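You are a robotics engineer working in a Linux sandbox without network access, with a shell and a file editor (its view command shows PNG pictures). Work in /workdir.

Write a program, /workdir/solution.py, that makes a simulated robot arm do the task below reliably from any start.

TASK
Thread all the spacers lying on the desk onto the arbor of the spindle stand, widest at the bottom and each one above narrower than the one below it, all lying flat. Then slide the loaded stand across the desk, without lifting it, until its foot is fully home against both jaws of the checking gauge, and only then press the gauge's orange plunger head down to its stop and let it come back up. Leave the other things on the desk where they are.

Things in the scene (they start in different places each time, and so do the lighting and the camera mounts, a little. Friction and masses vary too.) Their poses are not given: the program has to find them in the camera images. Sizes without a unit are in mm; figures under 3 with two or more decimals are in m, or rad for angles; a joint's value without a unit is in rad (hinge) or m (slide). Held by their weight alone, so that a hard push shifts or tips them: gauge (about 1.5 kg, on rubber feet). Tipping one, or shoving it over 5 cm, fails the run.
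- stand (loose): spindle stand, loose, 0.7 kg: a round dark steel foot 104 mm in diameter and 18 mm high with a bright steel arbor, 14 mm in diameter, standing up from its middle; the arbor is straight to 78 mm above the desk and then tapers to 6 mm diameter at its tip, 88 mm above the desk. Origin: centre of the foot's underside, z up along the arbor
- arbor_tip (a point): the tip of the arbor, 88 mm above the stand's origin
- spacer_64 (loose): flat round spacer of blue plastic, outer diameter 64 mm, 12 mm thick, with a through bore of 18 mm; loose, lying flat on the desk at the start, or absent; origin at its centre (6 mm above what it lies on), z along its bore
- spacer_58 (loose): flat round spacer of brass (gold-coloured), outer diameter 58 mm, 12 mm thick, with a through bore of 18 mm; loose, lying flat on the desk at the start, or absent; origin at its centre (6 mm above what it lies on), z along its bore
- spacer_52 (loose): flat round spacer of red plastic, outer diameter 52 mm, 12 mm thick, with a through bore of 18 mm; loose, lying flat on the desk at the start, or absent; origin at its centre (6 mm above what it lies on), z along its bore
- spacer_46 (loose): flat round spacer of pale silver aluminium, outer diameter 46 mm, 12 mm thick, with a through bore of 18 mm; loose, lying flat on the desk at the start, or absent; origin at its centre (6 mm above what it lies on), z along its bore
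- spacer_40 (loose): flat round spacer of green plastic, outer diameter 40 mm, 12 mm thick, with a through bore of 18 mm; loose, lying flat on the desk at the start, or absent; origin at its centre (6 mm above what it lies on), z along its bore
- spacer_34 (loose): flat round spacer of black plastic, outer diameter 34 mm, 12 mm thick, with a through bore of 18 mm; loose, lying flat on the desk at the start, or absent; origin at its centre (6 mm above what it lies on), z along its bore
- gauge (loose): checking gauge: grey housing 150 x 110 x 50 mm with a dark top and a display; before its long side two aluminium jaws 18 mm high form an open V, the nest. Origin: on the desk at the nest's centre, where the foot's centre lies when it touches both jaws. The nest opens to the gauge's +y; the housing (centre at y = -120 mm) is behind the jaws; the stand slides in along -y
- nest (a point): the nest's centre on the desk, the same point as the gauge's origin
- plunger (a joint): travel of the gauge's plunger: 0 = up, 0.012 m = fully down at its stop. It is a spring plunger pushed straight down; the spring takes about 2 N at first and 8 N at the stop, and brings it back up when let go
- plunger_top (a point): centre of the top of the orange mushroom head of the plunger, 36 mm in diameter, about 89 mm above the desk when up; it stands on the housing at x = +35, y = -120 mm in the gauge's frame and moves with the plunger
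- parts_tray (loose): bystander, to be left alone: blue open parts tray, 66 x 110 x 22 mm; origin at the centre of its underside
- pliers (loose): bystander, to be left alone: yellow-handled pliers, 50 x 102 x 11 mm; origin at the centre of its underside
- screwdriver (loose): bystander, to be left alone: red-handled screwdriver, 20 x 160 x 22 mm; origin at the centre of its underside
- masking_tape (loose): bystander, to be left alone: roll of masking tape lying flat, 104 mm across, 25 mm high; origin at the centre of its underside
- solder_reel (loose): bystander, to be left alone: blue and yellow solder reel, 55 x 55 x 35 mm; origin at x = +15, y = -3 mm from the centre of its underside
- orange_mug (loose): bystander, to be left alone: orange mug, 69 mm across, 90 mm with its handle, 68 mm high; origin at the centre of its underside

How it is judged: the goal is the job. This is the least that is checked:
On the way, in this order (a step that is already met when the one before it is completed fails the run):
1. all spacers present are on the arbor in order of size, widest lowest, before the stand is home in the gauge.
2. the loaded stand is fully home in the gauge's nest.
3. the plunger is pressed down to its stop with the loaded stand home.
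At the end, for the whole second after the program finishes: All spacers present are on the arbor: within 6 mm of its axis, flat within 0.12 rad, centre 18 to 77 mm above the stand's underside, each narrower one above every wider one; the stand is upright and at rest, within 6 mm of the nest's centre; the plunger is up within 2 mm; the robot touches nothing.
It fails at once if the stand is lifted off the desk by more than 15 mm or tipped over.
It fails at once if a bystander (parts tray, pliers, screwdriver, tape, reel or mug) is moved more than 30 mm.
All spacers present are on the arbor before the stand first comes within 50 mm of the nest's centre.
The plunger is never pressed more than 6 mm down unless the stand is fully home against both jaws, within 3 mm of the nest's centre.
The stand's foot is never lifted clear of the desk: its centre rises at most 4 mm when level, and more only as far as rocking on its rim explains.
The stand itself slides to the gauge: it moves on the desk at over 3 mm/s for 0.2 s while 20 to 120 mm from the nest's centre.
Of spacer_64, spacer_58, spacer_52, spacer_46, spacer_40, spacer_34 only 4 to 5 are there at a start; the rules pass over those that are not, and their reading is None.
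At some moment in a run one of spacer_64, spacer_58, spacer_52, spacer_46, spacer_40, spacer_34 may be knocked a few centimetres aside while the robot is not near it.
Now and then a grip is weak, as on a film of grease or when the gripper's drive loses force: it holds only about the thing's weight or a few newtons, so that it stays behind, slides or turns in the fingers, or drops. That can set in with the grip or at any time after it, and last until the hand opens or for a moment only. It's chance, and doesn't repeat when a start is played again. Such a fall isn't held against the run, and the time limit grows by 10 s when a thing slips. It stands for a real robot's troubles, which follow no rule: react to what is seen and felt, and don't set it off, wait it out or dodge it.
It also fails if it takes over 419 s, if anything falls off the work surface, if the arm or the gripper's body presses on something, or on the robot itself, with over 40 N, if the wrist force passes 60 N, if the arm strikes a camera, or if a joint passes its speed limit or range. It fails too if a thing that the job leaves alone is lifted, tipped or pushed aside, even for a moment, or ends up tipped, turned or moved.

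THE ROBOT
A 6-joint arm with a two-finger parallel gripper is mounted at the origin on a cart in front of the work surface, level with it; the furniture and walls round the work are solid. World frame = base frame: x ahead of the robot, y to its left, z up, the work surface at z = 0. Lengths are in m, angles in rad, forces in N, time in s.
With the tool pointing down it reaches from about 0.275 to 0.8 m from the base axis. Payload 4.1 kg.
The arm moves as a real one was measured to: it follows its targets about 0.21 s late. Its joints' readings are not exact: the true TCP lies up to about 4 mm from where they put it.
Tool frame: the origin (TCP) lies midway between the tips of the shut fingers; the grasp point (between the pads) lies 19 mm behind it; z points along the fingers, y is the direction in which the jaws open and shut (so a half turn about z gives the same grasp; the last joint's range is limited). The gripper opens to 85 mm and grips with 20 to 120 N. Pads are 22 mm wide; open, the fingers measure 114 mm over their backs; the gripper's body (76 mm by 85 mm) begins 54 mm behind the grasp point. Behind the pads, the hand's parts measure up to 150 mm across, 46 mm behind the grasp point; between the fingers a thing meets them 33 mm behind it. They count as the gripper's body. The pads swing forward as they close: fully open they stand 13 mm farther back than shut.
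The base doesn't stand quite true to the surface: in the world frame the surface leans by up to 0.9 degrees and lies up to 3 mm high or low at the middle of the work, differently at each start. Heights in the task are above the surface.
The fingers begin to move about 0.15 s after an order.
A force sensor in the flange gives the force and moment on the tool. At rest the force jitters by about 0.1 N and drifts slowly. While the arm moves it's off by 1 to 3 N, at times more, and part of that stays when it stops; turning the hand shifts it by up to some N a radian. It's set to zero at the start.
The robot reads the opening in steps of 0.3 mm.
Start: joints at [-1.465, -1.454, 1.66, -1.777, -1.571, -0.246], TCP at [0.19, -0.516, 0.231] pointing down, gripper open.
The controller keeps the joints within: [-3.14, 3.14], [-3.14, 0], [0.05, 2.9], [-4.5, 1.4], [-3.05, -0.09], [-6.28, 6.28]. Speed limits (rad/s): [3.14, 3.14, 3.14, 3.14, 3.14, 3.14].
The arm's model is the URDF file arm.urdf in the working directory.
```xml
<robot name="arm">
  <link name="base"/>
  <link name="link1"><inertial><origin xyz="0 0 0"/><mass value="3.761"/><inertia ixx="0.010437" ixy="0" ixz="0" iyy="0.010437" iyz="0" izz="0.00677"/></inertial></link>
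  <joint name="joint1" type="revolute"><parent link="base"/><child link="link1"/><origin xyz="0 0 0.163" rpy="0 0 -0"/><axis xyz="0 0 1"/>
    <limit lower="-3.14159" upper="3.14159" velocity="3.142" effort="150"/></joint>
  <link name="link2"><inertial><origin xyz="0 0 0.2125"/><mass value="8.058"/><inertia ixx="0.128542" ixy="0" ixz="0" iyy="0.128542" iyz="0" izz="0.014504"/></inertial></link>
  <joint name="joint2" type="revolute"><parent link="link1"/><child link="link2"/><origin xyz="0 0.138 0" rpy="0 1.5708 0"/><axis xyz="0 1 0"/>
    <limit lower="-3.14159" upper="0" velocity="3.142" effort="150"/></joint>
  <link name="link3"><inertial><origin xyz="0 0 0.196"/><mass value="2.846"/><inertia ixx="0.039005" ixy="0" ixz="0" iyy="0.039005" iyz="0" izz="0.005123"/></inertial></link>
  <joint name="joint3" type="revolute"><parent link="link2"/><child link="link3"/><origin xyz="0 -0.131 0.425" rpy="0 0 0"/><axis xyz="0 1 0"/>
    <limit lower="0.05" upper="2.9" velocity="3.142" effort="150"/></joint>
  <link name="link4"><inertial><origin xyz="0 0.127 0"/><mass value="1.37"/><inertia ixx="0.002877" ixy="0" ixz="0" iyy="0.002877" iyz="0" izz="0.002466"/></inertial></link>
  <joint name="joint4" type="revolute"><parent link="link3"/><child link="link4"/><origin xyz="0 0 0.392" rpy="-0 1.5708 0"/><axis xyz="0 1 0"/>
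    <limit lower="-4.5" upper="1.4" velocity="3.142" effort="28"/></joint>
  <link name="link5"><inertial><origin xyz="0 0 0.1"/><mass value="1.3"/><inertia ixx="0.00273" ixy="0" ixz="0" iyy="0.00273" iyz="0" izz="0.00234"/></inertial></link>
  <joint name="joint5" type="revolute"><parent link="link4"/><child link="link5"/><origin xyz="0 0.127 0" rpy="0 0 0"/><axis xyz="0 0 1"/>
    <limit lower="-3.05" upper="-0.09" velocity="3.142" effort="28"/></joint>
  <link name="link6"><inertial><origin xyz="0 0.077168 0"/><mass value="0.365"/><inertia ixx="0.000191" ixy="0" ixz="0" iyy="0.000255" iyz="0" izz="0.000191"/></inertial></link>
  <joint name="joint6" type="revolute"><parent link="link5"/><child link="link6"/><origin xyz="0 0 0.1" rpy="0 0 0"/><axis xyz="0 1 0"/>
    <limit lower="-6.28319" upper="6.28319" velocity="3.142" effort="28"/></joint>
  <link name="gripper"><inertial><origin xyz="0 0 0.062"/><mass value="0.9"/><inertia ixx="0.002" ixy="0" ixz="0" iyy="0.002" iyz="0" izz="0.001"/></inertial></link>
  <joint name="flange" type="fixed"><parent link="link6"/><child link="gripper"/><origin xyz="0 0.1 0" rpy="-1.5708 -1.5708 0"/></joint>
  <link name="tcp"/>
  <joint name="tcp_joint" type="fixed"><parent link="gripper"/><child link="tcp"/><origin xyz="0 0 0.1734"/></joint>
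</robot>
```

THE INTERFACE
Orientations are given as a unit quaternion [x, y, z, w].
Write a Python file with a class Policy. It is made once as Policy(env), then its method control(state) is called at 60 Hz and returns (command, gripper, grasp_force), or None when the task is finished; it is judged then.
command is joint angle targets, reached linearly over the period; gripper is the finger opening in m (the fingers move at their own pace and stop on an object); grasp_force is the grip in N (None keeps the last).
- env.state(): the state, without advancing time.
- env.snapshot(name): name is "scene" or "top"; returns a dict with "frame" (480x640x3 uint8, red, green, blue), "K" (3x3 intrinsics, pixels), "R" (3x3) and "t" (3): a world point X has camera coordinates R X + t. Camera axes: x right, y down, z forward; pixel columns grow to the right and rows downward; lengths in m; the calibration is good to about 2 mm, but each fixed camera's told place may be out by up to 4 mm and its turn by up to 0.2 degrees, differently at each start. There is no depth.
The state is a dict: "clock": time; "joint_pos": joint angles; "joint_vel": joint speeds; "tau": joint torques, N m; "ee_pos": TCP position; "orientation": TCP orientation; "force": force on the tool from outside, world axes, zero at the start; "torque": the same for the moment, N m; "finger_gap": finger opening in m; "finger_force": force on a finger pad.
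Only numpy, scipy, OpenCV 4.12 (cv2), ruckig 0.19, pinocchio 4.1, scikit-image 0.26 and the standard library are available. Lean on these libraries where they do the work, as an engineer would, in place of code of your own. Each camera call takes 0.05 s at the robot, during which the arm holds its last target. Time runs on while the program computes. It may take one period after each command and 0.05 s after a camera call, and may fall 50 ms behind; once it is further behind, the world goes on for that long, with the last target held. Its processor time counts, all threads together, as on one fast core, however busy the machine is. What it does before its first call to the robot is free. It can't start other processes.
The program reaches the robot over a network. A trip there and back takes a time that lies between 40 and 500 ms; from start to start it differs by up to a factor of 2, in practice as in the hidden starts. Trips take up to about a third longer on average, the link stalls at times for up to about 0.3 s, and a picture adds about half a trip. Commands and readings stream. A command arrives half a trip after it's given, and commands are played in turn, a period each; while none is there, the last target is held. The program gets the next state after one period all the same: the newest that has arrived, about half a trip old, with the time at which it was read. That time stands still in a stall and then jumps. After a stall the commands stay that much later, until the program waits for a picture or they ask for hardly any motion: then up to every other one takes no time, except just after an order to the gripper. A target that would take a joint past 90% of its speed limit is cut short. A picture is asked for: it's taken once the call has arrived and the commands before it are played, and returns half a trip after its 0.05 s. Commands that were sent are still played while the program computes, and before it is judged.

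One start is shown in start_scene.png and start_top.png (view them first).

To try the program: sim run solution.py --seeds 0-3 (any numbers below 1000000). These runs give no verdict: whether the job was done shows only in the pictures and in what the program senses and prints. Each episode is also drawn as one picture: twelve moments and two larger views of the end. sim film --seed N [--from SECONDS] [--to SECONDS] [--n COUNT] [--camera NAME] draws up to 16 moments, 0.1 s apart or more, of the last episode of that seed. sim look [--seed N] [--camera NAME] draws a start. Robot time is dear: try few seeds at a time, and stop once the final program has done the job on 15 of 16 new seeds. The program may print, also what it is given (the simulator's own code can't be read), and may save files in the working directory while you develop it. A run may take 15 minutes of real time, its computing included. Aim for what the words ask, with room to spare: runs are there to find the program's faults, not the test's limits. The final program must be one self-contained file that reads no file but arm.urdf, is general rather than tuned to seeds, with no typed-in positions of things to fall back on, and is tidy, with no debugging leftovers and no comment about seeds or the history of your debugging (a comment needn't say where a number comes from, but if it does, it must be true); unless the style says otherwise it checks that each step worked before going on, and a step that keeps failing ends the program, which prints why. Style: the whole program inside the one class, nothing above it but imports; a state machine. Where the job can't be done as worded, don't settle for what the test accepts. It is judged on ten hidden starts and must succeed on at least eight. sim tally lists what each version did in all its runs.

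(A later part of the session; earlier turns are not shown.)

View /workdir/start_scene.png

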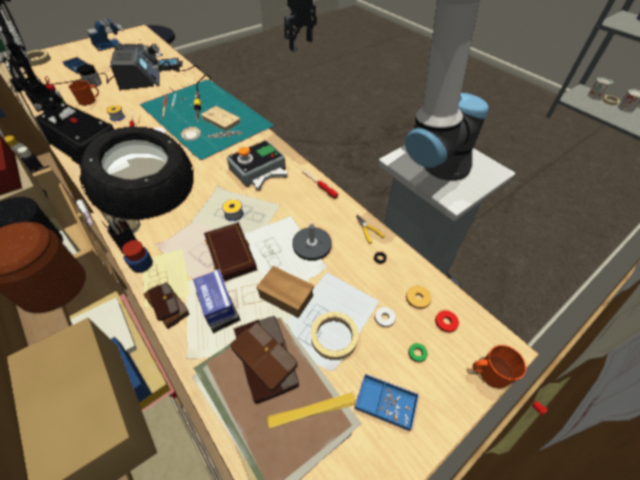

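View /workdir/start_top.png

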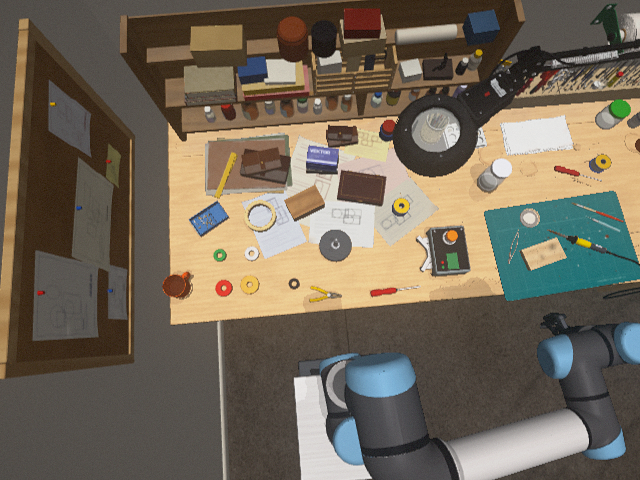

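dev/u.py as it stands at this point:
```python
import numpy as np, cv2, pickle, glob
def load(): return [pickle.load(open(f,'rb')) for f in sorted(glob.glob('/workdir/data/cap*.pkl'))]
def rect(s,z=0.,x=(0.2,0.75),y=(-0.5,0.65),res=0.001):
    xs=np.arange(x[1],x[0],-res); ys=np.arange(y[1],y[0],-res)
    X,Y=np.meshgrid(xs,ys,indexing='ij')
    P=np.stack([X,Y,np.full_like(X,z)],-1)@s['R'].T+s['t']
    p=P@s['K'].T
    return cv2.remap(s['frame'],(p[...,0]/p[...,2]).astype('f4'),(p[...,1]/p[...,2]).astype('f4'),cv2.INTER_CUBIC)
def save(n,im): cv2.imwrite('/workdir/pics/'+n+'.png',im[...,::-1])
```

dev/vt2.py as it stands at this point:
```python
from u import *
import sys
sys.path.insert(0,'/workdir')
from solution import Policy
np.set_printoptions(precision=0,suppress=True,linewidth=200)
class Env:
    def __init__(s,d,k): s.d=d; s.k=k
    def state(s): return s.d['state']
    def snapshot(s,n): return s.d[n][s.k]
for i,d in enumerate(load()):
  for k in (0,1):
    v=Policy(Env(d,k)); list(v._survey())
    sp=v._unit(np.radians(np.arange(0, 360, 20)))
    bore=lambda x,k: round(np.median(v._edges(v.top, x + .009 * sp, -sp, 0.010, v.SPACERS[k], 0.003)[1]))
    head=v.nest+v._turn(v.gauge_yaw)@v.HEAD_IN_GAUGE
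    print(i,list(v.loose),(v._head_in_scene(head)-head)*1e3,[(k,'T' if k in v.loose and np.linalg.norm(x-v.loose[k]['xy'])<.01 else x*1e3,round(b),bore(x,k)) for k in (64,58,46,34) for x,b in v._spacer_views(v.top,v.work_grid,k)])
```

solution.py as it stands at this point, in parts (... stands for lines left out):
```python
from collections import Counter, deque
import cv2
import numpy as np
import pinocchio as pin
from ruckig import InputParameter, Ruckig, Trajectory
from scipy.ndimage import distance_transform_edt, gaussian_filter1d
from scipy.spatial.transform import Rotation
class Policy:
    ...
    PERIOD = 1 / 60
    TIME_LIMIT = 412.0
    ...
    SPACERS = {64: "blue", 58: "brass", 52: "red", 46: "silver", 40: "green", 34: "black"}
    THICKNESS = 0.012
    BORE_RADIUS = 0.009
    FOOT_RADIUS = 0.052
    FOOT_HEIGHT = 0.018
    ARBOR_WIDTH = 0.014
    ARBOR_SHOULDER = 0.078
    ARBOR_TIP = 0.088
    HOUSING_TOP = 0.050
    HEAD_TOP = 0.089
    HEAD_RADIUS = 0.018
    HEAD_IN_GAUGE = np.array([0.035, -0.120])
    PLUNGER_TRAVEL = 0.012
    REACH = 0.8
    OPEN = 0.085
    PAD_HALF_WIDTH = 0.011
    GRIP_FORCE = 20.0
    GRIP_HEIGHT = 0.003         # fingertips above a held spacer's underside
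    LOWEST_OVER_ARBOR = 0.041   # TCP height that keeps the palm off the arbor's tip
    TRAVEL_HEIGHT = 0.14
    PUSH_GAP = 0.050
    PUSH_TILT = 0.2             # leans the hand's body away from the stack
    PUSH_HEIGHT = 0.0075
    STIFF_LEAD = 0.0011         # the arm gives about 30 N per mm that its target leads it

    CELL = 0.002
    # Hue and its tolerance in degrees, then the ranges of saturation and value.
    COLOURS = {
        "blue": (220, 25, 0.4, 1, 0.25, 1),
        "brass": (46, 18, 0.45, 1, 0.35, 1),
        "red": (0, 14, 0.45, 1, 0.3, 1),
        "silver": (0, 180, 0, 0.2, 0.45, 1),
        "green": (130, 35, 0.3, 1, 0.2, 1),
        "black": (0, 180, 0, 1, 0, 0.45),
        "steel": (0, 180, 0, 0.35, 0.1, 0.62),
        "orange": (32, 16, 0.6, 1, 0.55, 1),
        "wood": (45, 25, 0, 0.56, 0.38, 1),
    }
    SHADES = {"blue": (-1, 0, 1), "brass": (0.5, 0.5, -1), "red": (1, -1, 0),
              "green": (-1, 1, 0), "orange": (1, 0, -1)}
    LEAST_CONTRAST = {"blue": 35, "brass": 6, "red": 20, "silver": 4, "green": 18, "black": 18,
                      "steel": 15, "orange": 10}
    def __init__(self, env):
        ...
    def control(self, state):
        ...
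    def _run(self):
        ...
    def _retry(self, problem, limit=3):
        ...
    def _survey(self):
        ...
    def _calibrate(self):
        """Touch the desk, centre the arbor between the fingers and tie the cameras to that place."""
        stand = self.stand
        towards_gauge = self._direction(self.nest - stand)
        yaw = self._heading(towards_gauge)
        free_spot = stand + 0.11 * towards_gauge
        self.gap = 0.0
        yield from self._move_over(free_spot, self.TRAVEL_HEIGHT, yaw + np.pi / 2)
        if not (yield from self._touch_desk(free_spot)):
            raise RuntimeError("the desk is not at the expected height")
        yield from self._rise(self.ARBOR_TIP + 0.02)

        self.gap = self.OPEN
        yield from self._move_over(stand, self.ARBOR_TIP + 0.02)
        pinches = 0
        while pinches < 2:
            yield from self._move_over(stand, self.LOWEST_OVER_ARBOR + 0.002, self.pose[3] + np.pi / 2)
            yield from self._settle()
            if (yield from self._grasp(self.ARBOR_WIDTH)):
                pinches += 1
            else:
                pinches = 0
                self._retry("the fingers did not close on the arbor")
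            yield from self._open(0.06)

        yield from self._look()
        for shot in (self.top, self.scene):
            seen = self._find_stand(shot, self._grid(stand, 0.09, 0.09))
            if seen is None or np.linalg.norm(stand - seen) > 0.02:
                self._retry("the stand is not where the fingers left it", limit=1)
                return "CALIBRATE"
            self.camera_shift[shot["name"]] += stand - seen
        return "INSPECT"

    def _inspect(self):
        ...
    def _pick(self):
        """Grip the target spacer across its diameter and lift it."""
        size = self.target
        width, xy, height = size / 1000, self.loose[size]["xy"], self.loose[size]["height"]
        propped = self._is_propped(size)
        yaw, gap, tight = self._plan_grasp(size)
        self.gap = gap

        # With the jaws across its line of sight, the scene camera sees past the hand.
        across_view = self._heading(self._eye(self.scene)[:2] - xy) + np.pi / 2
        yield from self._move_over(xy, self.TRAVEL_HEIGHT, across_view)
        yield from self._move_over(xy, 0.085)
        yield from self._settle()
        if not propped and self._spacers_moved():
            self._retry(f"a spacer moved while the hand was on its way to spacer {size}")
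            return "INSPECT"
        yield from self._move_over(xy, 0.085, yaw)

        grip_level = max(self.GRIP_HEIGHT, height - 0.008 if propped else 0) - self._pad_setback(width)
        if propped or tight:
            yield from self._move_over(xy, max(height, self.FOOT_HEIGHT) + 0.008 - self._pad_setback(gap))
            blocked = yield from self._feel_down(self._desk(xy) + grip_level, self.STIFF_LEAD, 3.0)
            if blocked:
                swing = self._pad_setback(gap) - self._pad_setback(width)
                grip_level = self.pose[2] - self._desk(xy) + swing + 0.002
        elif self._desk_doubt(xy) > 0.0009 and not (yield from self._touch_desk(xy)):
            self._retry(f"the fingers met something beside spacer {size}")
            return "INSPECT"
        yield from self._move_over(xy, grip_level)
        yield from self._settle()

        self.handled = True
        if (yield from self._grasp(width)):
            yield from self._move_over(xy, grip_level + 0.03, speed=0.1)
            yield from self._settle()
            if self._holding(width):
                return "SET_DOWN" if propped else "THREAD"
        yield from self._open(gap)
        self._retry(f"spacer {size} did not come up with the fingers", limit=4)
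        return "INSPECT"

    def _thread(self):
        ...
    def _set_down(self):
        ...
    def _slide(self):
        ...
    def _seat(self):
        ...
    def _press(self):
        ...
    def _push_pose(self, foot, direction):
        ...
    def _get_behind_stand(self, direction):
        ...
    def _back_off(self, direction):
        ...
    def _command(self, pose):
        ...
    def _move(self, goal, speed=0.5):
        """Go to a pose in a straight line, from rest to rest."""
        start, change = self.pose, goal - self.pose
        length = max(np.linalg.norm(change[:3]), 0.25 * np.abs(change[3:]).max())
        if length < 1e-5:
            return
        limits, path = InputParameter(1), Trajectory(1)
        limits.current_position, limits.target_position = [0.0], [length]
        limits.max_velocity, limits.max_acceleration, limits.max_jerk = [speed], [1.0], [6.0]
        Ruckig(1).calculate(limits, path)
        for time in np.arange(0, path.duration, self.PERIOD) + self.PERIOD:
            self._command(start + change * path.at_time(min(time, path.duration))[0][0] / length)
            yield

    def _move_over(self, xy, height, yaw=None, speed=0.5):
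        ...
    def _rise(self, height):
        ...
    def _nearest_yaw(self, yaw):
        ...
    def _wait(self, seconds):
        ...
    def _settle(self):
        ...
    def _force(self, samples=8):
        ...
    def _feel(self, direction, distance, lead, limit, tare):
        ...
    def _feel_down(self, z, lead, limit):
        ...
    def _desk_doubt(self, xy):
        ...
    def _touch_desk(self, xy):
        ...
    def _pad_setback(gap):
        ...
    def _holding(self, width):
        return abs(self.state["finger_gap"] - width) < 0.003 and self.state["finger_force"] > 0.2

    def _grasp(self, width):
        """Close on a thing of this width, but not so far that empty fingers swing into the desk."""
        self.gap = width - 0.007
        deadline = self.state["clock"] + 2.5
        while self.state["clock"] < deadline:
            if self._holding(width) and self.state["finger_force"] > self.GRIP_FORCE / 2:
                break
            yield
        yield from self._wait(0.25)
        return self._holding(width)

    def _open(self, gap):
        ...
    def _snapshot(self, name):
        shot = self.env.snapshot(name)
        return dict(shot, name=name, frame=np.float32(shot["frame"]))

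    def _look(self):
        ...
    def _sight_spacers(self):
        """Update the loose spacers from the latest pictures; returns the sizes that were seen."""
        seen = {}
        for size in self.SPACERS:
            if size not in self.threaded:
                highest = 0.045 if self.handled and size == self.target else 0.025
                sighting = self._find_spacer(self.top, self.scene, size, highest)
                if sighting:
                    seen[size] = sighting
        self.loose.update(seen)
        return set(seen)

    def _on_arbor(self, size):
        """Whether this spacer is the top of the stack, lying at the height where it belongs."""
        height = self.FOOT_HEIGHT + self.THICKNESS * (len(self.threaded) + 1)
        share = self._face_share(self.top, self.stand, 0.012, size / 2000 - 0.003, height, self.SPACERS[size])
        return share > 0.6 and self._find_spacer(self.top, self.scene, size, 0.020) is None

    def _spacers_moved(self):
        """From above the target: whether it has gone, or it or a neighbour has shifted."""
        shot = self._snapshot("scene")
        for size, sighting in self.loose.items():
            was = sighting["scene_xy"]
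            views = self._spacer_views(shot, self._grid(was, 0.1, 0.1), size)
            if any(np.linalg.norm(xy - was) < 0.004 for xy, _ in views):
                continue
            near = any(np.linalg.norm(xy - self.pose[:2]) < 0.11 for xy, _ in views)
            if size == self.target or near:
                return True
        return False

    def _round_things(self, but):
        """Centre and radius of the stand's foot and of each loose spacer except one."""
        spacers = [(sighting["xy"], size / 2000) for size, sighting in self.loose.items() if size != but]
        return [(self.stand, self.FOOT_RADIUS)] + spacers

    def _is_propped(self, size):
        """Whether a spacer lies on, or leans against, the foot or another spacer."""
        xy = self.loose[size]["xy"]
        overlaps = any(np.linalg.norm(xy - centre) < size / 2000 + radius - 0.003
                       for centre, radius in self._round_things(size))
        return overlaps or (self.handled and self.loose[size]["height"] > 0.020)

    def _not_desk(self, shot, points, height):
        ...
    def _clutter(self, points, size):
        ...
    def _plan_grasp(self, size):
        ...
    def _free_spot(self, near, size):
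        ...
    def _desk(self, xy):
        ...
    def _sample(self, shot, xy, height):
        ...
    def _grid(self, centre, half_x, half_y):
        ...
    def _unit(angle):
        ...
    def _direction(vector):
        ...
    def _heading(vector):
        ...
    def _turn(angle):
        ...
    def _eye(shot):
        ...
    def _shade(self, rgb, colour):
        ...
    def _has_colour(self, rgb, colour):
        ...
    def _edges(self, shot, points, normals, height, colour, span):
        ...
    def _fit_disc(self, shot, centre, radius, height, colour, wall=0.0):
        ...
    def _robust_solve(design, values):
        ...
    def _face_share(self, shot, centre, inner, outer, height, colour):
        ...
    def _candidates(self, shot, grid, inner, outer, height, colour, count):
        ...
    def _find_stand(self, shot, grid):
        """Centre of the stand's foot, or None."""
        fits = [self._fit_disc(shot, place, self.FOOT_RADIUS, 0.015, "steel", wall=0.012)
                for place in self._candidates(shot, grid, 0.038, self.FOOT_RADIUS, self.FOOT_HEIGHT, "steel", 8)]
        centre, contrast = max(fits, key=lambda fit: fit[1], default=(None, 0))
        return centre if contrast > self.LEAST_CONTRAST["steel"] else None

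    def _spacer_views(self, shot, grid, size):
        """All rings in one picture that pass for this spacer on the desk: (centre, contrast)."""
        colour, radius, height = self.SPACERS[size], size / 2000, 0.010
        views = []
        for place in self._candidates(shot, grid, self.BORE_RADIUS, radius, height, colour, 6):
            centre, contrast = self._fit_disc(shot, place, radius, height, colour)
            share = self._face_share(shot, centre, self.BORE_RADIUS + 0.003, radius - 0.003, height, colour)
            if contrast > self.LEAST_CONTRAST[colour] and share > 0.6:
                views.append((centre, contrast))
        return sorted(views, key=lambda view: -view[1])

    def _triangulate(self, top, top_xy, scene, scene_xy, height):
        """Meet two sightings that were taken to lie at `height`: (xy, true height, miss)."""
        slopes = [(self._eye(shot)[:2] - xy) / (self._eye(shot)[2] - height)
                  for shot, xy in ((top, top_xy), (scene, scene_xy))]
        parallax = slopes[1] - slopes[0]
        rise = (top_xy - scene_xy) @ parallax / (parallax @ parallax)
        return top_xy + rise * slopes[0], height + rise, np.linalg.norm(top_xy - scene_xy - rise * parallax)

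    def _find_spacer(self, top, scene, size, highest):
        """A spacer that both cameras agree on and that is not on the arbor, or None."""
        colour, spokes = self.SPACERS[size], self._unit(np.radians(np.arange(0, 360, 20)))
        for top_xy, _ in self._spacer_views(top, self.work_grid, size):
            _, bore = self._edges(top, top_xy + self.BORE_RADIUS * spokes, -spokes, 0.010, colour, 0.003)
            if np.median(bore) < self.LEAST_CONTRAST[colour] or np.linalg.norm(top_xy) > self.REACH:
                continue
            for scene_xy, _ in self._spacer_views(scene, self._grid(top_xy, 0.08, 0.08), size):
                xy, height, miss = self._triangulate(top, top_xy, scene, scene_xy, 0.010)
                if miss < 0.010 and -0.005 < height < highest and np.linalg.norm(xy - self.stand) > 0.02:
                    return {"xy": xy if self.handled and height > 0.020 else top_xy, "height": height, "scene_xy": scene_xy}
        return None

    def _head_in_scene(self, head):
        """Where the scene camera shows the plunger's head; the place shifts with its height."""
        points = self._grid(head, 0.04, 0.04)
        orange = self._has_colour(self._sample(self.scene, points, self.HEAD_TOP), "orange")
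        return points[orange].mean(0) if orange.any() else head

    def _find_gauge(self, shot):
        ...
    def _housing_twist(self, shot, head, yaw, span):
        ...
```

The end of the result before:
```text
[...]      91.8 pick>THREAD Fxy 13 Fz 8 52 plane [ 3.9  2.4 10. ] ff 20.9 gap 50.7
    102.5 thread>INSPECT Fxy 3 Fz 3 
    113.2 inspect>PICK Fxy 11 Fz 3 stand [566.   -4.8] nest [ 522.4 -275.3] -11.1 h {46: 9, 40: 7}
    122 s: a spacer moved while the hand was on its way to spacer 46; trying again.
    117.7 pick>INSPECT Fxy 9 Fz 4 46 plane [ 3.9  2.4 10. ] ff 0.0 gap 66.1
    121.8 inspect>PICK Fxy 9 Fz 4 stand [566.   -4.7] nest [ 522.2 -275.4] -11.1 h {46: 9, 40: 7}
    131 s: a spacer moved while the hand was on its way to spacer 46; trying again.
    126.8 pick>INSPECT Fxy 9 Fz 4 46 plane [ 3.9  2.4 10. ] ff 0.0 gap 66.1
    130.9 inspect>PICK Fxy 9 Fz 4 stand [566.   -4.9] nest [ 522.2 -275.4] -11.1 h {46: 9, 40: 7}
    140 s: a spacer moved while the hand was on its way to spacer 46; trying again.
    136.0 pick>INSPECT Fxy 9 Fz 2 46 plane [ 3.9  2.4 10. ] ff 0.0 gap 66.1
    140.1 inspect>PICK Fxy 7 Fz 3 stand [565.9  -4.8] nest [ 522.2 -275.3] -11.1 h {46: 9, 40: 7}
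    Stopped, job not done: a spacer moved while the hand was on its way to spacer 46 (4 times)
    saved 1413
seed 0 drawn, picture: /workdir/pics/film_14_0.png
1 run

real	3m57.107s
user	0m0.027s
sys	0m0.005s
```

```bash
cd /workdir; cat > dev/lg.py <<'E'
import pickle,sys,numpy as np
np.set_printoptions(precision=1,suppress=True,linewidth=200)
d=pickle.load(open('/workdir/data/run%s.pkl'%sys.argv[1],'rb')); L=d['log']; a,b,n=float(sys.argv[2]),float(sys.argv[3]),int(sys.argv[4])
for r in L[(L[:,0]>a)&(L[:,0]<b)][::n]: print('%.2f'%r[0],r[1:4]*1e3,'%4.0f'%np.degrees(r[4]),r[6:9]*1e3,r[9:12],'%.1f %.1f %.0f'%(r[12]*1e3,r[13],r[14]*1e3))
E
python3 dev/lg.py 1413 67 86 12; python3 - <<'E'
import sys; sys.path.insert(0,'dev')
from u import *
d=pickle.load(open('data/run1413.pkl','rb'))
S=[s for s in d['shots'] if s['cur']=='pick'][:4]
T=[s for s in d['shots'] if s['cur']=='inspect' and s['name']=='top'][:4]
save('a',np.vstack([np.hstack([rect(s,.01,x=(.38,.66),y=(-.08,.45),res=.0007),rect(t,.01,x=(.38,.66),y=(-.08,.45),res=.0007)]) for s,t in zip(S,T)]))
E
```

View /workdir/pics/a.png

View /workdir/pics/film_14_0.png

```text
67.02 [377.4 171.6   1. ] -260 [377.5 171.6  87.9] [ 4.4 -8.3  0.3] 77.9 0.0 78
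67.21 [377.4 171.6   0.4] -260 [377.9 171.6  71.9] [ 4.6 -7.4  1.4] 77.9 0.0 78
67.39 [377.4 171.6   0.4] -260 [378.2 171.6  40.9] [ 4.2 -6.9 -0. ] 77.9 0.0 78
67.60 [377.4 171.6   0.4] -260 [377.6 171.6  10.8] [ 3.9 -7.3 -0.4] 77.9 0.0 78
67.81 [377.4 171.6   0.4] -260 [377.4 171.5   2. ] [ 5.1 -8.1 -0.3] 77.9 0.0 78
68.00 [377.4 171.6   0.4] -260 [377.4 171.5   0.6] [ 4.5 -8.   0.9] 77.9 0.0 78
68.17 [377.4 171.6   0.4] -260 [377.4 171.5   0.4] [ 4.1 -7.6  0.6] 77.9 0.0 78
68.36 [377.4 171.6  -0. ] -260 [377.4 171.5   0.4] [ 4.5 -7.7  0.5] 77.9 0.0 78
68.60 [377.4 171.6  -0.5] -260 [377.4 171.6   0.4] [ 4.4 -7.9  0.7] 77.9 0.0 78
68.83 [377.4 171.6  -0.7] -260 [377.4 171.6   0.4] [ 4.1 -8.   0.6] 77.9 0.0 78
69.03 [377.4 171.6  -1. ] -260 [377.4 171.5   0.1] [ 4.4 -7.8  0.2] 77.9 0.0 78
69.17 [377.4 171.6  -1.3] -260 [377.4 171.5  -0.2] [ 4.2 -8.1  0.6] 77.9 0.0 78
69.41 [377.4 171.6  -1.7] -260 [377.4 171.6  -0.6] [ 3.9 -7.9  0.6] 77.9 0.0 78
69.60 [377.4 171.6  -2. ] -260 [377.4 171.5  -0.9] [ 4.6 -7.6  0. ] 77.9 0.0 78
69.83 [377.4 171.6  -2.3] -260 [377.4 171.5  -1.2] [ 4.6 -7.8  0. ] 77.9 0.0 78
70.01 [377.4 171.6  -2.6] -260 [377.4 171.5  -1.5] [ 4.7 -7.8  0.1] 77.9 0.0 78
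70.18 [377.4 171.6  -2.9] -260 [377.4 171.5  -1.8] [ 4.9 -7.6  0.1] 77.9 0.0 78
70.40 [377.4 171.6  -3.3] -260 [377.4 171.6  -2.2] [ 4.4 -7.9  0.3] 77.9 0.0 78
70.62 [377.4 171.6  -3.5] -260 [377.4 171.5  -2.5] [ 4.7 -7.7  0.9] 77.9 0.0 78
70.83 [377.4 171.6  -3.9] -260 [377.4 171.5  -2.8] [ 4.5 -7.9  0.4] 77.9 0.0 78
71.01 [377.4 171.6  -4.2] -260 [377.4 171.5  -3.2] [ 4.5 -8.   0.1] 77.9 0.0 78
71.22 [377.4 171.6  -4.6] -260 [377.4 171.5  -3.5] [ 4.6 -8.3  0.2] 77.9 0.0 78
71.42 [377.4 171.6  -4.8] -260 [377.4 171.6  -3.8] [ 4.7 -8.   0.5] 77.9 0.0 78
71.62 [377.4 171.6  -5.1] -260 [377.4 171.5  -4.1] [ 4.3 -8.3  0.3] 77.9 0.0 78
71.81 [377.4 171.6  -5.5] -260 [377.4 171.6  -4.4] [ 4.6 -8.5  0.3] 77.9 0.0 78
72.03 [377.4 171.6  -5.8] -260 [377.4 171.5  -4.8] [ 4.4 -8.4  0.1] 77.9 0.0 78
72.22 [377.4 171.6  -6.1] -260 [377.4 171.5  -5.1] [ 4.7 -8.3  0.5] 77.9 0.0 78
72.38 [377.4 171.6  -3.1] -260 [377.5 171.6  -5.3] [ 2.5 -9.3  5.7] 77.9 2.8 78
72.62 [377.4 171.6   3. ] -260 [377.5 171.6  -5.4] [ -2.9 -11.1  16.8] 77.9 8.3 78
72.83 [377.4 171.6   3.5] -260 [377.6 171.7  -5.5] [ -8.3 -13.1  28.4] 77.9 14.1 78
73.00 [377.4 171.6   3.5] -260 [377.4 171.6  -4. ] [ 5.1 -8.2 -1.4] 77.9 0.0 78
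73.21 [377.4 171.6   3.5] -260 [377.5 171.6   1.2] [ 4.  -7.9  0.2] 77.9 0.0 78
73.40 [377.4 171.6   3.5] -260 [377.5 171.6   3.1] [ 3.8 -8.8 -0.4] 77.9 0.0 78
73.62 [377.4 171.6   3.5] -260 [377.4 171.6   3.5] [ 3.9 -8.6 -0.3] 77.9 0.0 78
73.79 [377.4 171.6   3.5] -260 [377.4 171.6   3.5] [ 4.  -8.3 -0.6] 77.9 0.0 51
74.02 [377.4 171.6   3.5] -260 [377.4 171.5   3.5] [ 4.1 -8.3 -0.7] 77.9 0.0 51
74.22 [377.4 171.6   3.5] -260 [377.4 171.5   3.5] [ 3.9 -8.3 -0.6] 77.9 0.0 51
74.38 [377.4 171.6   3.5] -260 [377.4 171.6   3.5] [ 4.  -8.6 -0.5] 72.2 0.0 51
74.62 [377.4 171.6   3.5] -260 [377.7 171.6   3.7] [ 4.2 -8.3  3.8] 55.9 20.9 51
74.79 [377.4 171.6   3.5] -260 [377.7 171.6   3.7] [ 3.9 -7.8  4. ] 55.9 20.9 51
75.01 [377.4 171.6  12.4] -260 [377.7 171.6   3.7] [ 3.8 -7.7  4.1] 55.9 20.9 51
75.21 [377.4 171.6  30.7] -260 [377.7 171.6   3.7] [ 3.9 -8.4  4. ] 55.9 20.9 51
75.42 [377.4 171.6  33.5] -260 [377.6 171.6   3.8] [ 4.3 -7.9 -0.2] 55.9 21.2 51
75.62 [377.4 171.6  33.5] -260 [377.3 171.5   8.6] [ 4.9 -8.4 -0.8] 55.9 21.4 51
75.81 [377.4 171.6  33.5] -260 [377.5 171.6  22.4] [ 4.5 -8.3  0.1] 55.9 21.4 51
76.02 [377.4 171.6  33.5] -260 [377.5 171.6  31.6] [ 4.4 -7.8 -1. ] 55.9 21.4 51
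76.18 [377.4 171.6  33.5] -260 [377.4 171.6  33.1] [ 4.  -8.1 -1.3] 55.9 21.4 51
76.42 [377.4 171.6  33.5] -260 [377.4 171.6  33.5] [ 4.5 -7.6 -0.8] 55.9 21.4 51
76.62 [379.2 169.9  33.5] -260 [377.4 171.5  33.5] [ 4.  -7.6 -1.3] 55.9 21.4 51
76.83 [400.7 149.8  33.4] -260 [377.4 171.6  33.5] [ 4.1 -7.8 -0.9] 55.9 21.4 51
77.02 [436.8 116.1  33.1] -260 [377.4 171.5  33.5] [ 3.8 -8.  -1.3] 55.9 21.4 51
77.22 [472.1  83.   32.9] -260 [379.2 169.9  33.5] [ 3.9 -6.3 -0.2] 55.9 21.4 51
77.40 [489.3  66.9  32.7] -260 [393.5 156.9  33.4] [ 4.7 -6.8  0.8] 55.9 21.4 51
77.62 [490.   66.3  33.7] -260 [427.5 125.8  33.3] [ 2.9 -7.8 -1. ] 55.9 21.4 51
77.80 [490.   66.3  56.2] -260 [459.   96.4  33.2] [ 3.6 -8.8 -1.4] 55.9 21.4 51
77.97 [490.   66.3  92.6] -260 [478.4  77.6  32.9] [ 4.9 -8.4 -0.9] 55.9 21.4 51
78.20 [490.   66.3 103.7] -260 [488.4  67.8  33.6] [ 3.9 -7.6 -1.4] 55.9 21.4 51
78.42 [493.4  63.1 103.7] -260 [489.8  66.4  51.8] [ 4.6 -7.4 -1.1] 55.9 21.4 51
78.61 [519.   39.1 103.5] -260 [490.5  66.2  80.8] [ 4.  -8.4  0.7] 55.9 21.4 51
78.82 [552.9   7.4 103.3] -260 [490.3  66.2  99.5] [ 4.6 -8.1  0. ] 55.9 21.4 51
78.88 [565.8  -4.6 103.2] -260 [490.4  66.1 101.2] [ 4.2 -7.4 -0.6] 55.9 21.4 51
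79.22 [566.   -4.8 103.2] -260 [514.3  44.  103.7] [ 4.1 -7.  -1.5] 55.9 21.4 51
79.42 [566.   -4.8 103.2] -260 [525.7  32.9 103.4] [ 4.6 -7.7 -0.6] 55.9 21.4 51
79.62 [566.   -4.8 103.2] -260 [541.9  18.1 103.5] [ 4.9 -8.  -0.9] 55.9 21.4 51
79.78 [566.   -4.8 103.2] -260 [557.4   3.4 103.3] [ 4.6 -9.2 -0. ] 55.9 21.4 51
80.03 [566.   -4.8 103.2] -260 [565.   -3.9 103.1] [ 4.2 -7.9 -1. ] 55.9 21.4 51
80.22 [566.   -4.8 103.2] -260 [565.8  -4.7 103.1] [ 4.4 -7.7 -0.7] 55.9 21.4 51
80.42 [566.   -4.8 103.2] -260 [565.9  -4.8 103.2] [ 4.2 -7.9 -1. ] 55.9 21.4 51
80.60 [566.   -4.8 101.8] -260 [565.9  -4.8 103.2] [ 4.6 -8.  -1.2] 55.9 21.4 51
80.83 [566.   -4.8  99. ] -260 [565.9  -4.8 103.2] [ 4.4 -7.6 -1. ] 55.9 21.4 51
81.03 [566.   -4.8  96.2] -260 [565.9  -4.8 103.2] [ 4.5 -7.8 -1.1] 55.9 21.4 51
81.21 [566.   -4.8  95.4] -260 [566.   -4.8 102.3] [ 4.3 -7.5 -0.7] 55.9 21.4 51
81.42 [566.   -4.8  92.9] -260 [565.9  -4.8  99.7] [ 4.1 -7.3 -0.4] 55.9 21.4 51
81.62 [566.   -4.8  90.4] -260 [565.9  -4.8  97.1] [ 4.  -7.7  0.4] 55.9 21.4 51
81.82 [566.   -4.8  88.8] -260 [565.9  -4.8  95.6] [ 4.2 -7.7  0.5] 55.9 21.4 51
82.03 [566.   -4.8  86.9] -260 [565.9  -4.8  93.8] [ 3.9 -8.  -0.3] 55.9 21.4 51
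82.20 [566.   -4.8  84.9] -260 [565.9  -4.8  91.7] [ 4.8 -8.1 -0. ] 55.9 21.4 51
82.36 [566.   -4.8  83.1] -260 [565.9  -4.8  90. ] [ 4.5 -8.  -0.6] 55.9 21.4 51
82.62 [566.   -4.8  80.8] -260 [565.9  -4.8  87.7] [ 4.6 -8.1 -0.1] 55.9 21.4 51
82.78 [566.   -4.8  79.3] -260 [565.9  -4.8  86.2] [ 4.3 -8.7 -0.7] 55.9 21.4 51
82.98 [566.   -4.8  77.2] -260 [565.9  -4.8  84.1] [ 4.7 -7.9 -0.5] 55.9 21.4 51
83.22 [566.   -4.8  74.8] -260 [565.9  -4.8  81.6] [ 4.5 -8.1 -0.4] 55.9 21.4 51
83.42 [566.   -4.8  73.1] -260 [565.9  -4.8  79.7] [ 4.4 -7.5 -0.3] 55.9 21.4 51
83.62 [566.   -4.8  71. ] -260 [565.9  -4.8  77.8] [ 4.7 -7.4 -0.4] 55.9 21.4 51
83.83 [566.   -4.8  68.9] -260 [565.9  -4.8  75.7] [ 4.5 -7.9 -0.1] 55.9 21.4 51
84.01 [566.   -4.8  67. ] -260 [565.9  -4.8  73.7] [ 4.4 -7.9 -0.3] 55.9 21.4 51
84.22 [566.   -4.8  64.7] -260 [565.9  -4.8  71.5] [ 4.7 -7.6 -0.6] 55.9 21.4 51
84.41 [566.   -4.8  62.8] -260 [565.9  -4.8  69.6] [ 4.5 -7.6 -0.2] 55.9 21.4 51
84.62 [566.   -4.8  60.5] -260 [565.9  -4.8  67.3] [ 3.8 -7.7  0. ] 55.9 21.4 51
84.83 [566.   -4.8  58.3] -260 [565.9  -4.8  65.1] [ 4.  -7.8 -0.3] 55.9 21.4 51
85.01 [566.   -4.8  56.7] -260 [565.9  -4.8  63.5] [ 4.3 -8.4 -0.3] 55.9 21.4 51
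85.22 [566.   -4.8  54.7] -260 [565.9  -4.8  61.4] [ 4.5 -7.6 -0.8] 55.9 21.4 51
85.42 [566.   -4.8  52.3] -260 [565.9  -4.8  59.1] [ 4.5 -7.8 -0.7] 55.9 21.4 51
85.60 [566.   -4.8  50.7] -260 [565.9  -4.8  57.5] [ 4.4 -7.7 -0.5] 55.9 21.4 51
85.78 [566.   -4.8  48.9] -260 [565.9  -4.8  55.8] [ 4.4 -7.9 -0.2] 55.9 21.4 51
85.99 [566.   -4.8  46.7] -260 [565.9  -4.8  53.5] [ 4.7 -7.5 -0.3] 55.9 21.4 51
```

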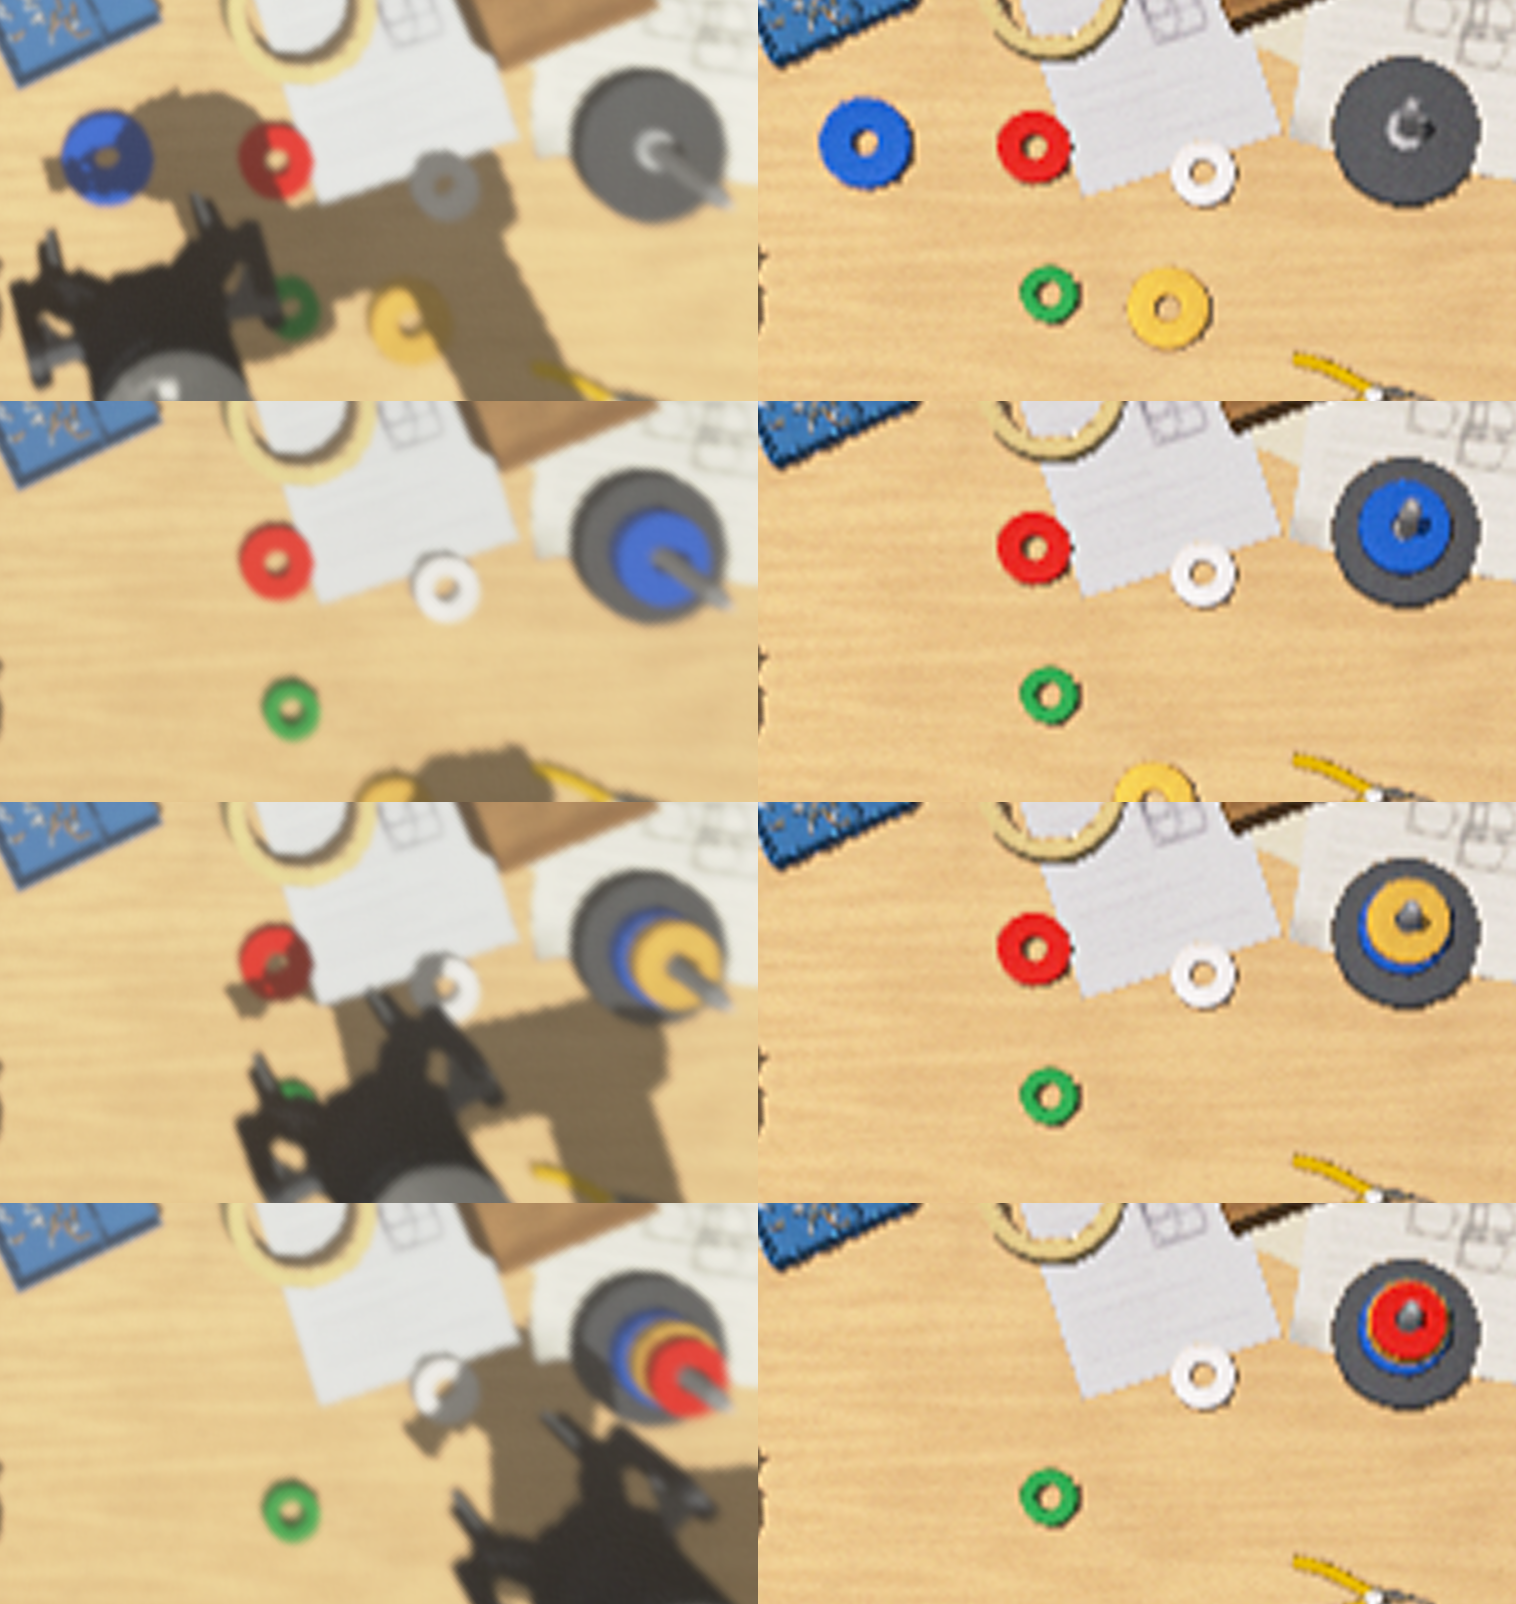

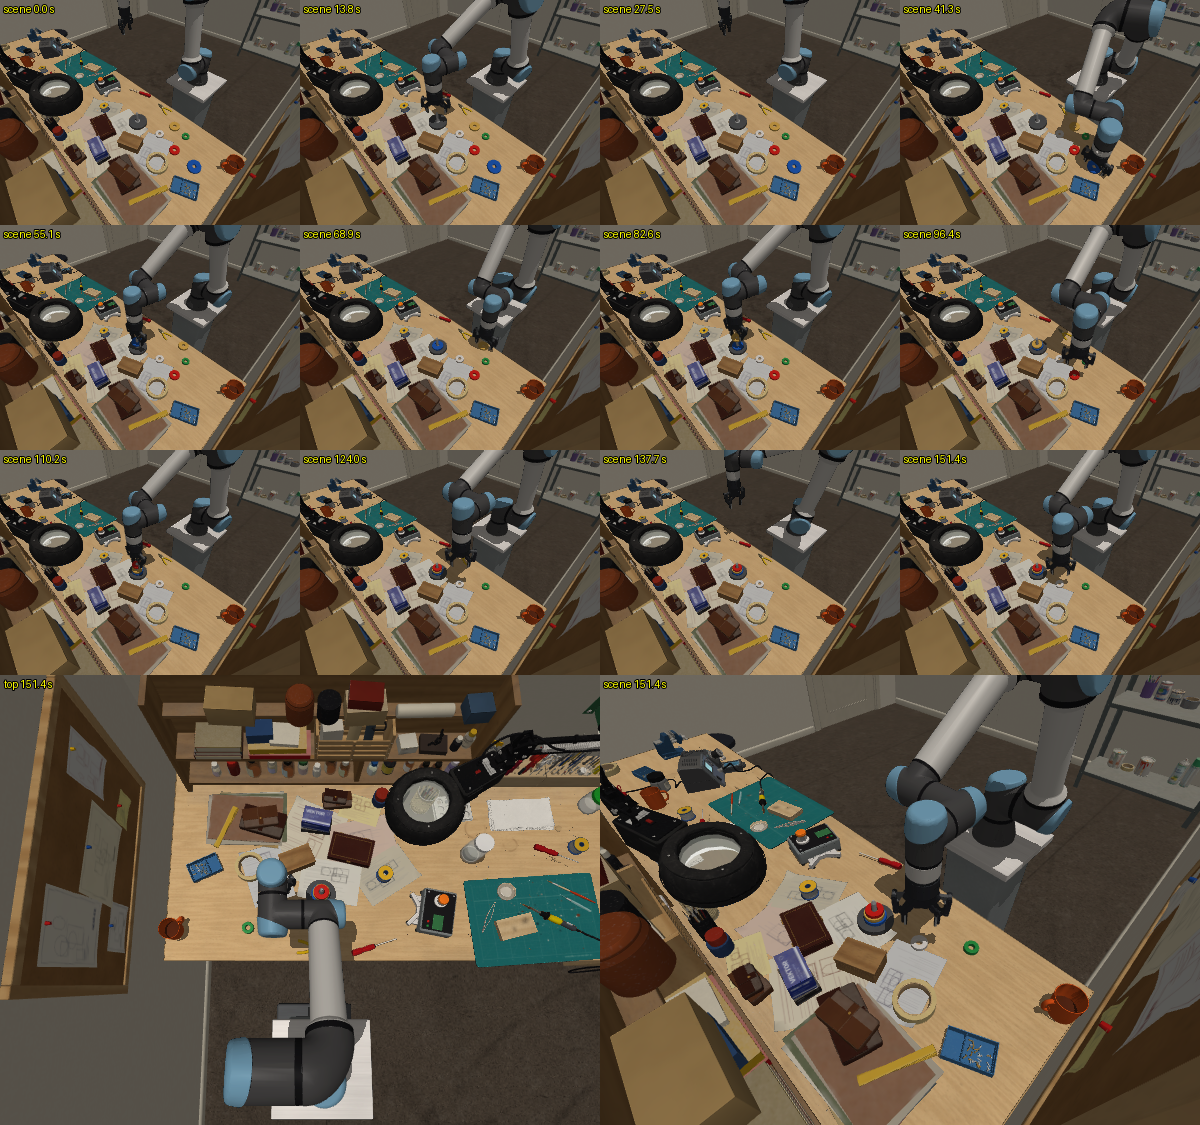

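```bash
cd /workdir; python3 - <<'E'
exec(open('dev/ed.py').read())
between('    def _spacer_views(','    def _triangulate','''    def _spacer_views(self, shot, grid, size):
        """Centres of the rings in one picture that pass for this spacer, likeliest first.

        After the picture itself, one with its brightness evened out is tried: it shows no shadows.
        """
        colour, radius, height = self.SPACERS[size], size / 2000, 0.010
        least = self.LEAST_CONTRAST[colour]
        spokes = self._unit(np.radians(np.arange(0, 360, 20)))
        for view in (shot, dict(shot, frame=shot["evened"])):
            for place in self._candidates(view, grid, self.BORE_RADIUS, radius, height, colour, 6):
                centre, contrast = self._fit_disc(view, place, radius, height, colour)
                share = self._face_share(view, centre, self.BORE_RADIUS + 0.003, radius - 0.003, height, colour)
                _, bore = self._edges(view, centre + self.BORE_RADIUS * spokes, -spokes, height, colour, 0.003)
                # Only the top camera sees through the bore.
                if contrast > least and share > 0.6 and (shot["name"] != "top" or np.median(bore) > least):
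                    yield centre

''')
between('    def _find_spacer(','    def _head_in_scene','''    def _find_spacer(self, size, highest):
        """A spacer within reach that both cameras agree on and that is not on the arbor, or None."""
        for top_xy in self._spacer_views(self.top, self.work_grid, size):
            for scene_xy in self._spacer_views(self.scene, self._grid(top_xy, 0.08, 0.08), size):
                xy, height, miss = self._triangulate(top_xy, scene_xy, 0.010)
                if (miss < 0.010 and -0.005 < height < highest
                        and np.linalg.norm(xy) < self.REACH and np.linalg.norm(xy - self.stand) > 0.02):
                    raised = self.handled and height > 0.020
                    return {"xy": xy if raised else top_xy, "height": height if raised else 0.010}
        return None

''')
rep('def _triangulate(self, top, top_xy, scene, scene_xy, height):','def _triangulate(self, top_xy, scene_xy, height):')
rep('((top, top_xy), (scene, scene_xy))','((self.top, top_xy), (self.scene, scene_xy))')
rep('self._find_spacer(self.top, self.scene, size, highest)','self._find_spacer(size, highest)')
rep('self._find_spacer(self.top, self.scene, size, 0.020)','self._find_spacer(size, 0.020)')
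rep('''return overlaps or (self.handled and self.loose[size]["height"] > 0.020)''','''return overlaps or self.loose[size]["height"] > 0.020''')
rep('''        return dict(shot, name=name, frame=np.float32(shot["frame"]))''','''        frame = np.float32(shot["frame"])
        return dict(shot, name=name, frame=frame, evened=frame * 230 / (frame.max(-1, keepdims=True) + 1))''')
between('    def _spacers_moved(','    def _round_things','''    def _check_from_above(self):
        """With the hand over the target: whether it is seen in place, and whether it or a neighbour has moved."""
        shot = self._snapshot("scene")
        in_place = moved = False
        for size, sighting in self.loose.items():
            window = self._grid(sighting["xy"], 0.12, 0.12)
            was, now = (next(self._spacer_views(view, window, size), None) for view in (self.scene, shot))
            if was is None or now is None:
                continue
            if np.linalg.norm(now - was) < 0.005:
                in_place |= size == self.target
            else:
                moved |= np.linalg.norm(now - self.pose[:2]) < 0.11
        return in_place, moved

''')
rep('''        if not propped and self._spacers_moved():
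            self._retry(f"a spacer moved while the hand was on its way to spacer {size}")
            return "INSPECT"
''','''        in_place, moved = self._check_from_above()
        problem = f"a spacer moved while the hand was on its way to spacer {size}"
        if moved and not self.attempts[problem]:
            self._retry(problem)
            return "INSPECT"
''')
rep('        if propped or tight:\n','        if propped or tight or moved or not in_place:\n')
rep('''        pinches = 0
        while pinches < 2:
            yield from self._move_over(stand, self.LOWEST_OVER_ARBOR + 0.002, self.pose[3] + np.pi / 2)
''','''        pinch_poses = [np.r_[stand, self._desk(stand) + self.LOWEST_OVER_ARBOR + 0.002, self.pose[3] + turn, 0]
                       for turn in (0, np.pi / 2)]
        pinches = 0
        while pinches < 2:
            yield from self._move(pinch_poses[0])
            pinch_poses.reverse()
''')
rep('length = max(np.linalg.norm(change[:3]), 0.25 * np.abs(change[3:]).max())','length = np.linalg.norm(change[:3]) + 0.25 * np.abs(change[3:]).max()')
rep('''abs(self.state["finger_gap"] - width) < 0.003''','''abs(self.state["finger_gap"] - width) < 0.005''')
rep('self.gap = width - 0.007','self.gap = width - 0.008')
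rep('STIFF_LEAD = 0.0011 ','STIFF_LEAD = 0.001  ')
done()
E
sed -i "s/r=Base._snapshot(s,n)/r=Base._snapshot(s,n)/; s/dict(r,frame=r\['frame'\].astype('u1'),/dict(r,evened=None,frame=r['frame'].astype('u1'),/; s/ h '+str({k:round(float(v\['height'\])\*1e3) for k,v in s.loose.items()})/ '+str({k:np.round(np.r_[v['xy'],v['height']]*1e3).astype(int).tolist() for k,v in s.loose.items()})/" dev/wrap.txt
cat > dev/vt2.py <<'E'
from u import *
import sys,time
sys.path.insert(0,'/workdir')
from solution import Policy
np.set_printoptions(precision=0,suppress=True,linewidth=200)
class Env:
    def __init__(s,d,k): s.d=d; s.k=k
    def state(s): return s.d['state']
    def snapshot(s,n): return s.d[n][s.k]
if __name__=='__main__':
 for i,d in enumerate(load()):
  for k in (0,1):
    v=Policy(Env(d,k)); t=time.process_time(); list(v._survey()); t=time.process_time()-t
    print(i,list(v.loose),round(t,2),[(k,x*1e3) for k in v.SPACERS for x in v._spacer_views(v.top,v.work_grid,k) if k not in v.loose or np.linalg.norm(x-v.loose[k]['xy'])>.003],[k for k in v.SPACERS if k not in v.loose and v._find_spacer(k,.045)])
 d=pickle.load(open('/workdir/data/run1413.pkl','rb'))
 for s in d['shots']:
    if s['cur']=='pick':
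        v.env.d={'scene':[s,s]}; v.plane=s['plane']; v.camera_shift=s['shift']; sh=v._snapshot('scene')
        print(s['target'],{k:[(x-r['xy'])*1e3 for x in v._spacer_views(sh,v._grid(r['xy'],.12,.12),k)] for k,r in s['loose'].items()})
E
python3 dev/vt2.py | sed 's/array//g; s/np.float..//g'
```

```text
0 [64, 58, 52, 46, 40] 0.45 [(46, ([ 794., -431.]))] []
0 [64, 58, 52, 46, 40] 0.45 [] []
1 [64, 58, 52, 46, 34] 0.43 [] []
1 [64, 58, 52, 46, 34] 0.42 [(46, ([ 777., -398.]))] []
2 [64, 52, 46, 40] 0.45 [] []
2 [64, 52, 46, 40] 0.43 [] []
3 [64, 58, 52, 40, 34] 0.42 [(46, ([ 782., -413.]))] []
3 [64, 58, 52, 40, 34] 0.44 [(46, ([ 789., -430.])), (46, ([ 787., -404.]))] []
4 [64, 52, 46, 40, 34] 0.44 [] []
4 [64, 52, 46, 40, 34] 0.44 [] []
5 [64, 58, 40, 34] 0.49 [(46, ([ 461., -399.]))] []
5 [64, 58, 40, 34] 0.5 [(46, ([ 460., -399.]))] []
6 [58, 52, 46, 40, 34] 0.44 [(46, ([ 459., -437.]))] []
6 [58, 52, 46, 40, 34] 0.44 [(46, ([ 459., -436.]))] []
7 [64, 58, 46, 40, 34] 0.45 [] []
7 [64, 58, 46, 40, 34] 0.44 [] []
8 [58, 52, 46, 40] 0.49 [] []
8 [58, 52, 46, 40] 0.49 [] []
9 [64, 52, 40, 34] 0.51 [(46, ([ 795., -387.]))] []
9 [64, 52, 40, 34] 0.52 [(46, ([ 789., -384.])), (46, ([ 412., -410.]))] []
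10 [64, 58, 40, 34] 0.48 [] []
10 [64, 58, 40, 34] 0.5 [(46, ([ 505., -446.]))] []
11 [58, 52, 40, 34] 0.49 [(46, ([ 789., -361.]))] []
11 [58, 52, 40, 34] 0.5 [(46, ([ 463., -430.]))] []
64 {64: [([-1., -0.]), ([-1., -0.])], 58: [([-2., -1.]), ([ 0., -0.])], 52: [([-1.,  0.]), ([-0.,  0.])], 46: [], 40: [([-1.,  0.])]}
58 {58: [([0., 1.]), ([2., 2.])], 52: [([2., 1.]), ([3., 2.])], 46: [([1., 0.]), ([0., 0.])], 40: [([2., 2.]), ([3., 2.])]}
52 {52: [([3., 2.]), ([3., 3.])], 46: [], 40: []}
46 {46: [], 40: [([2., 2.]), ([3., 2.])]}
46 {46: [], 40: [([2., 2.]), ([3., 2.])]}
46 {46: [], 40: [([2., 2.]), ([3., 2.])]}
46 {46: [], 40: [([2., 2.]), ([3., 2.])]}
```

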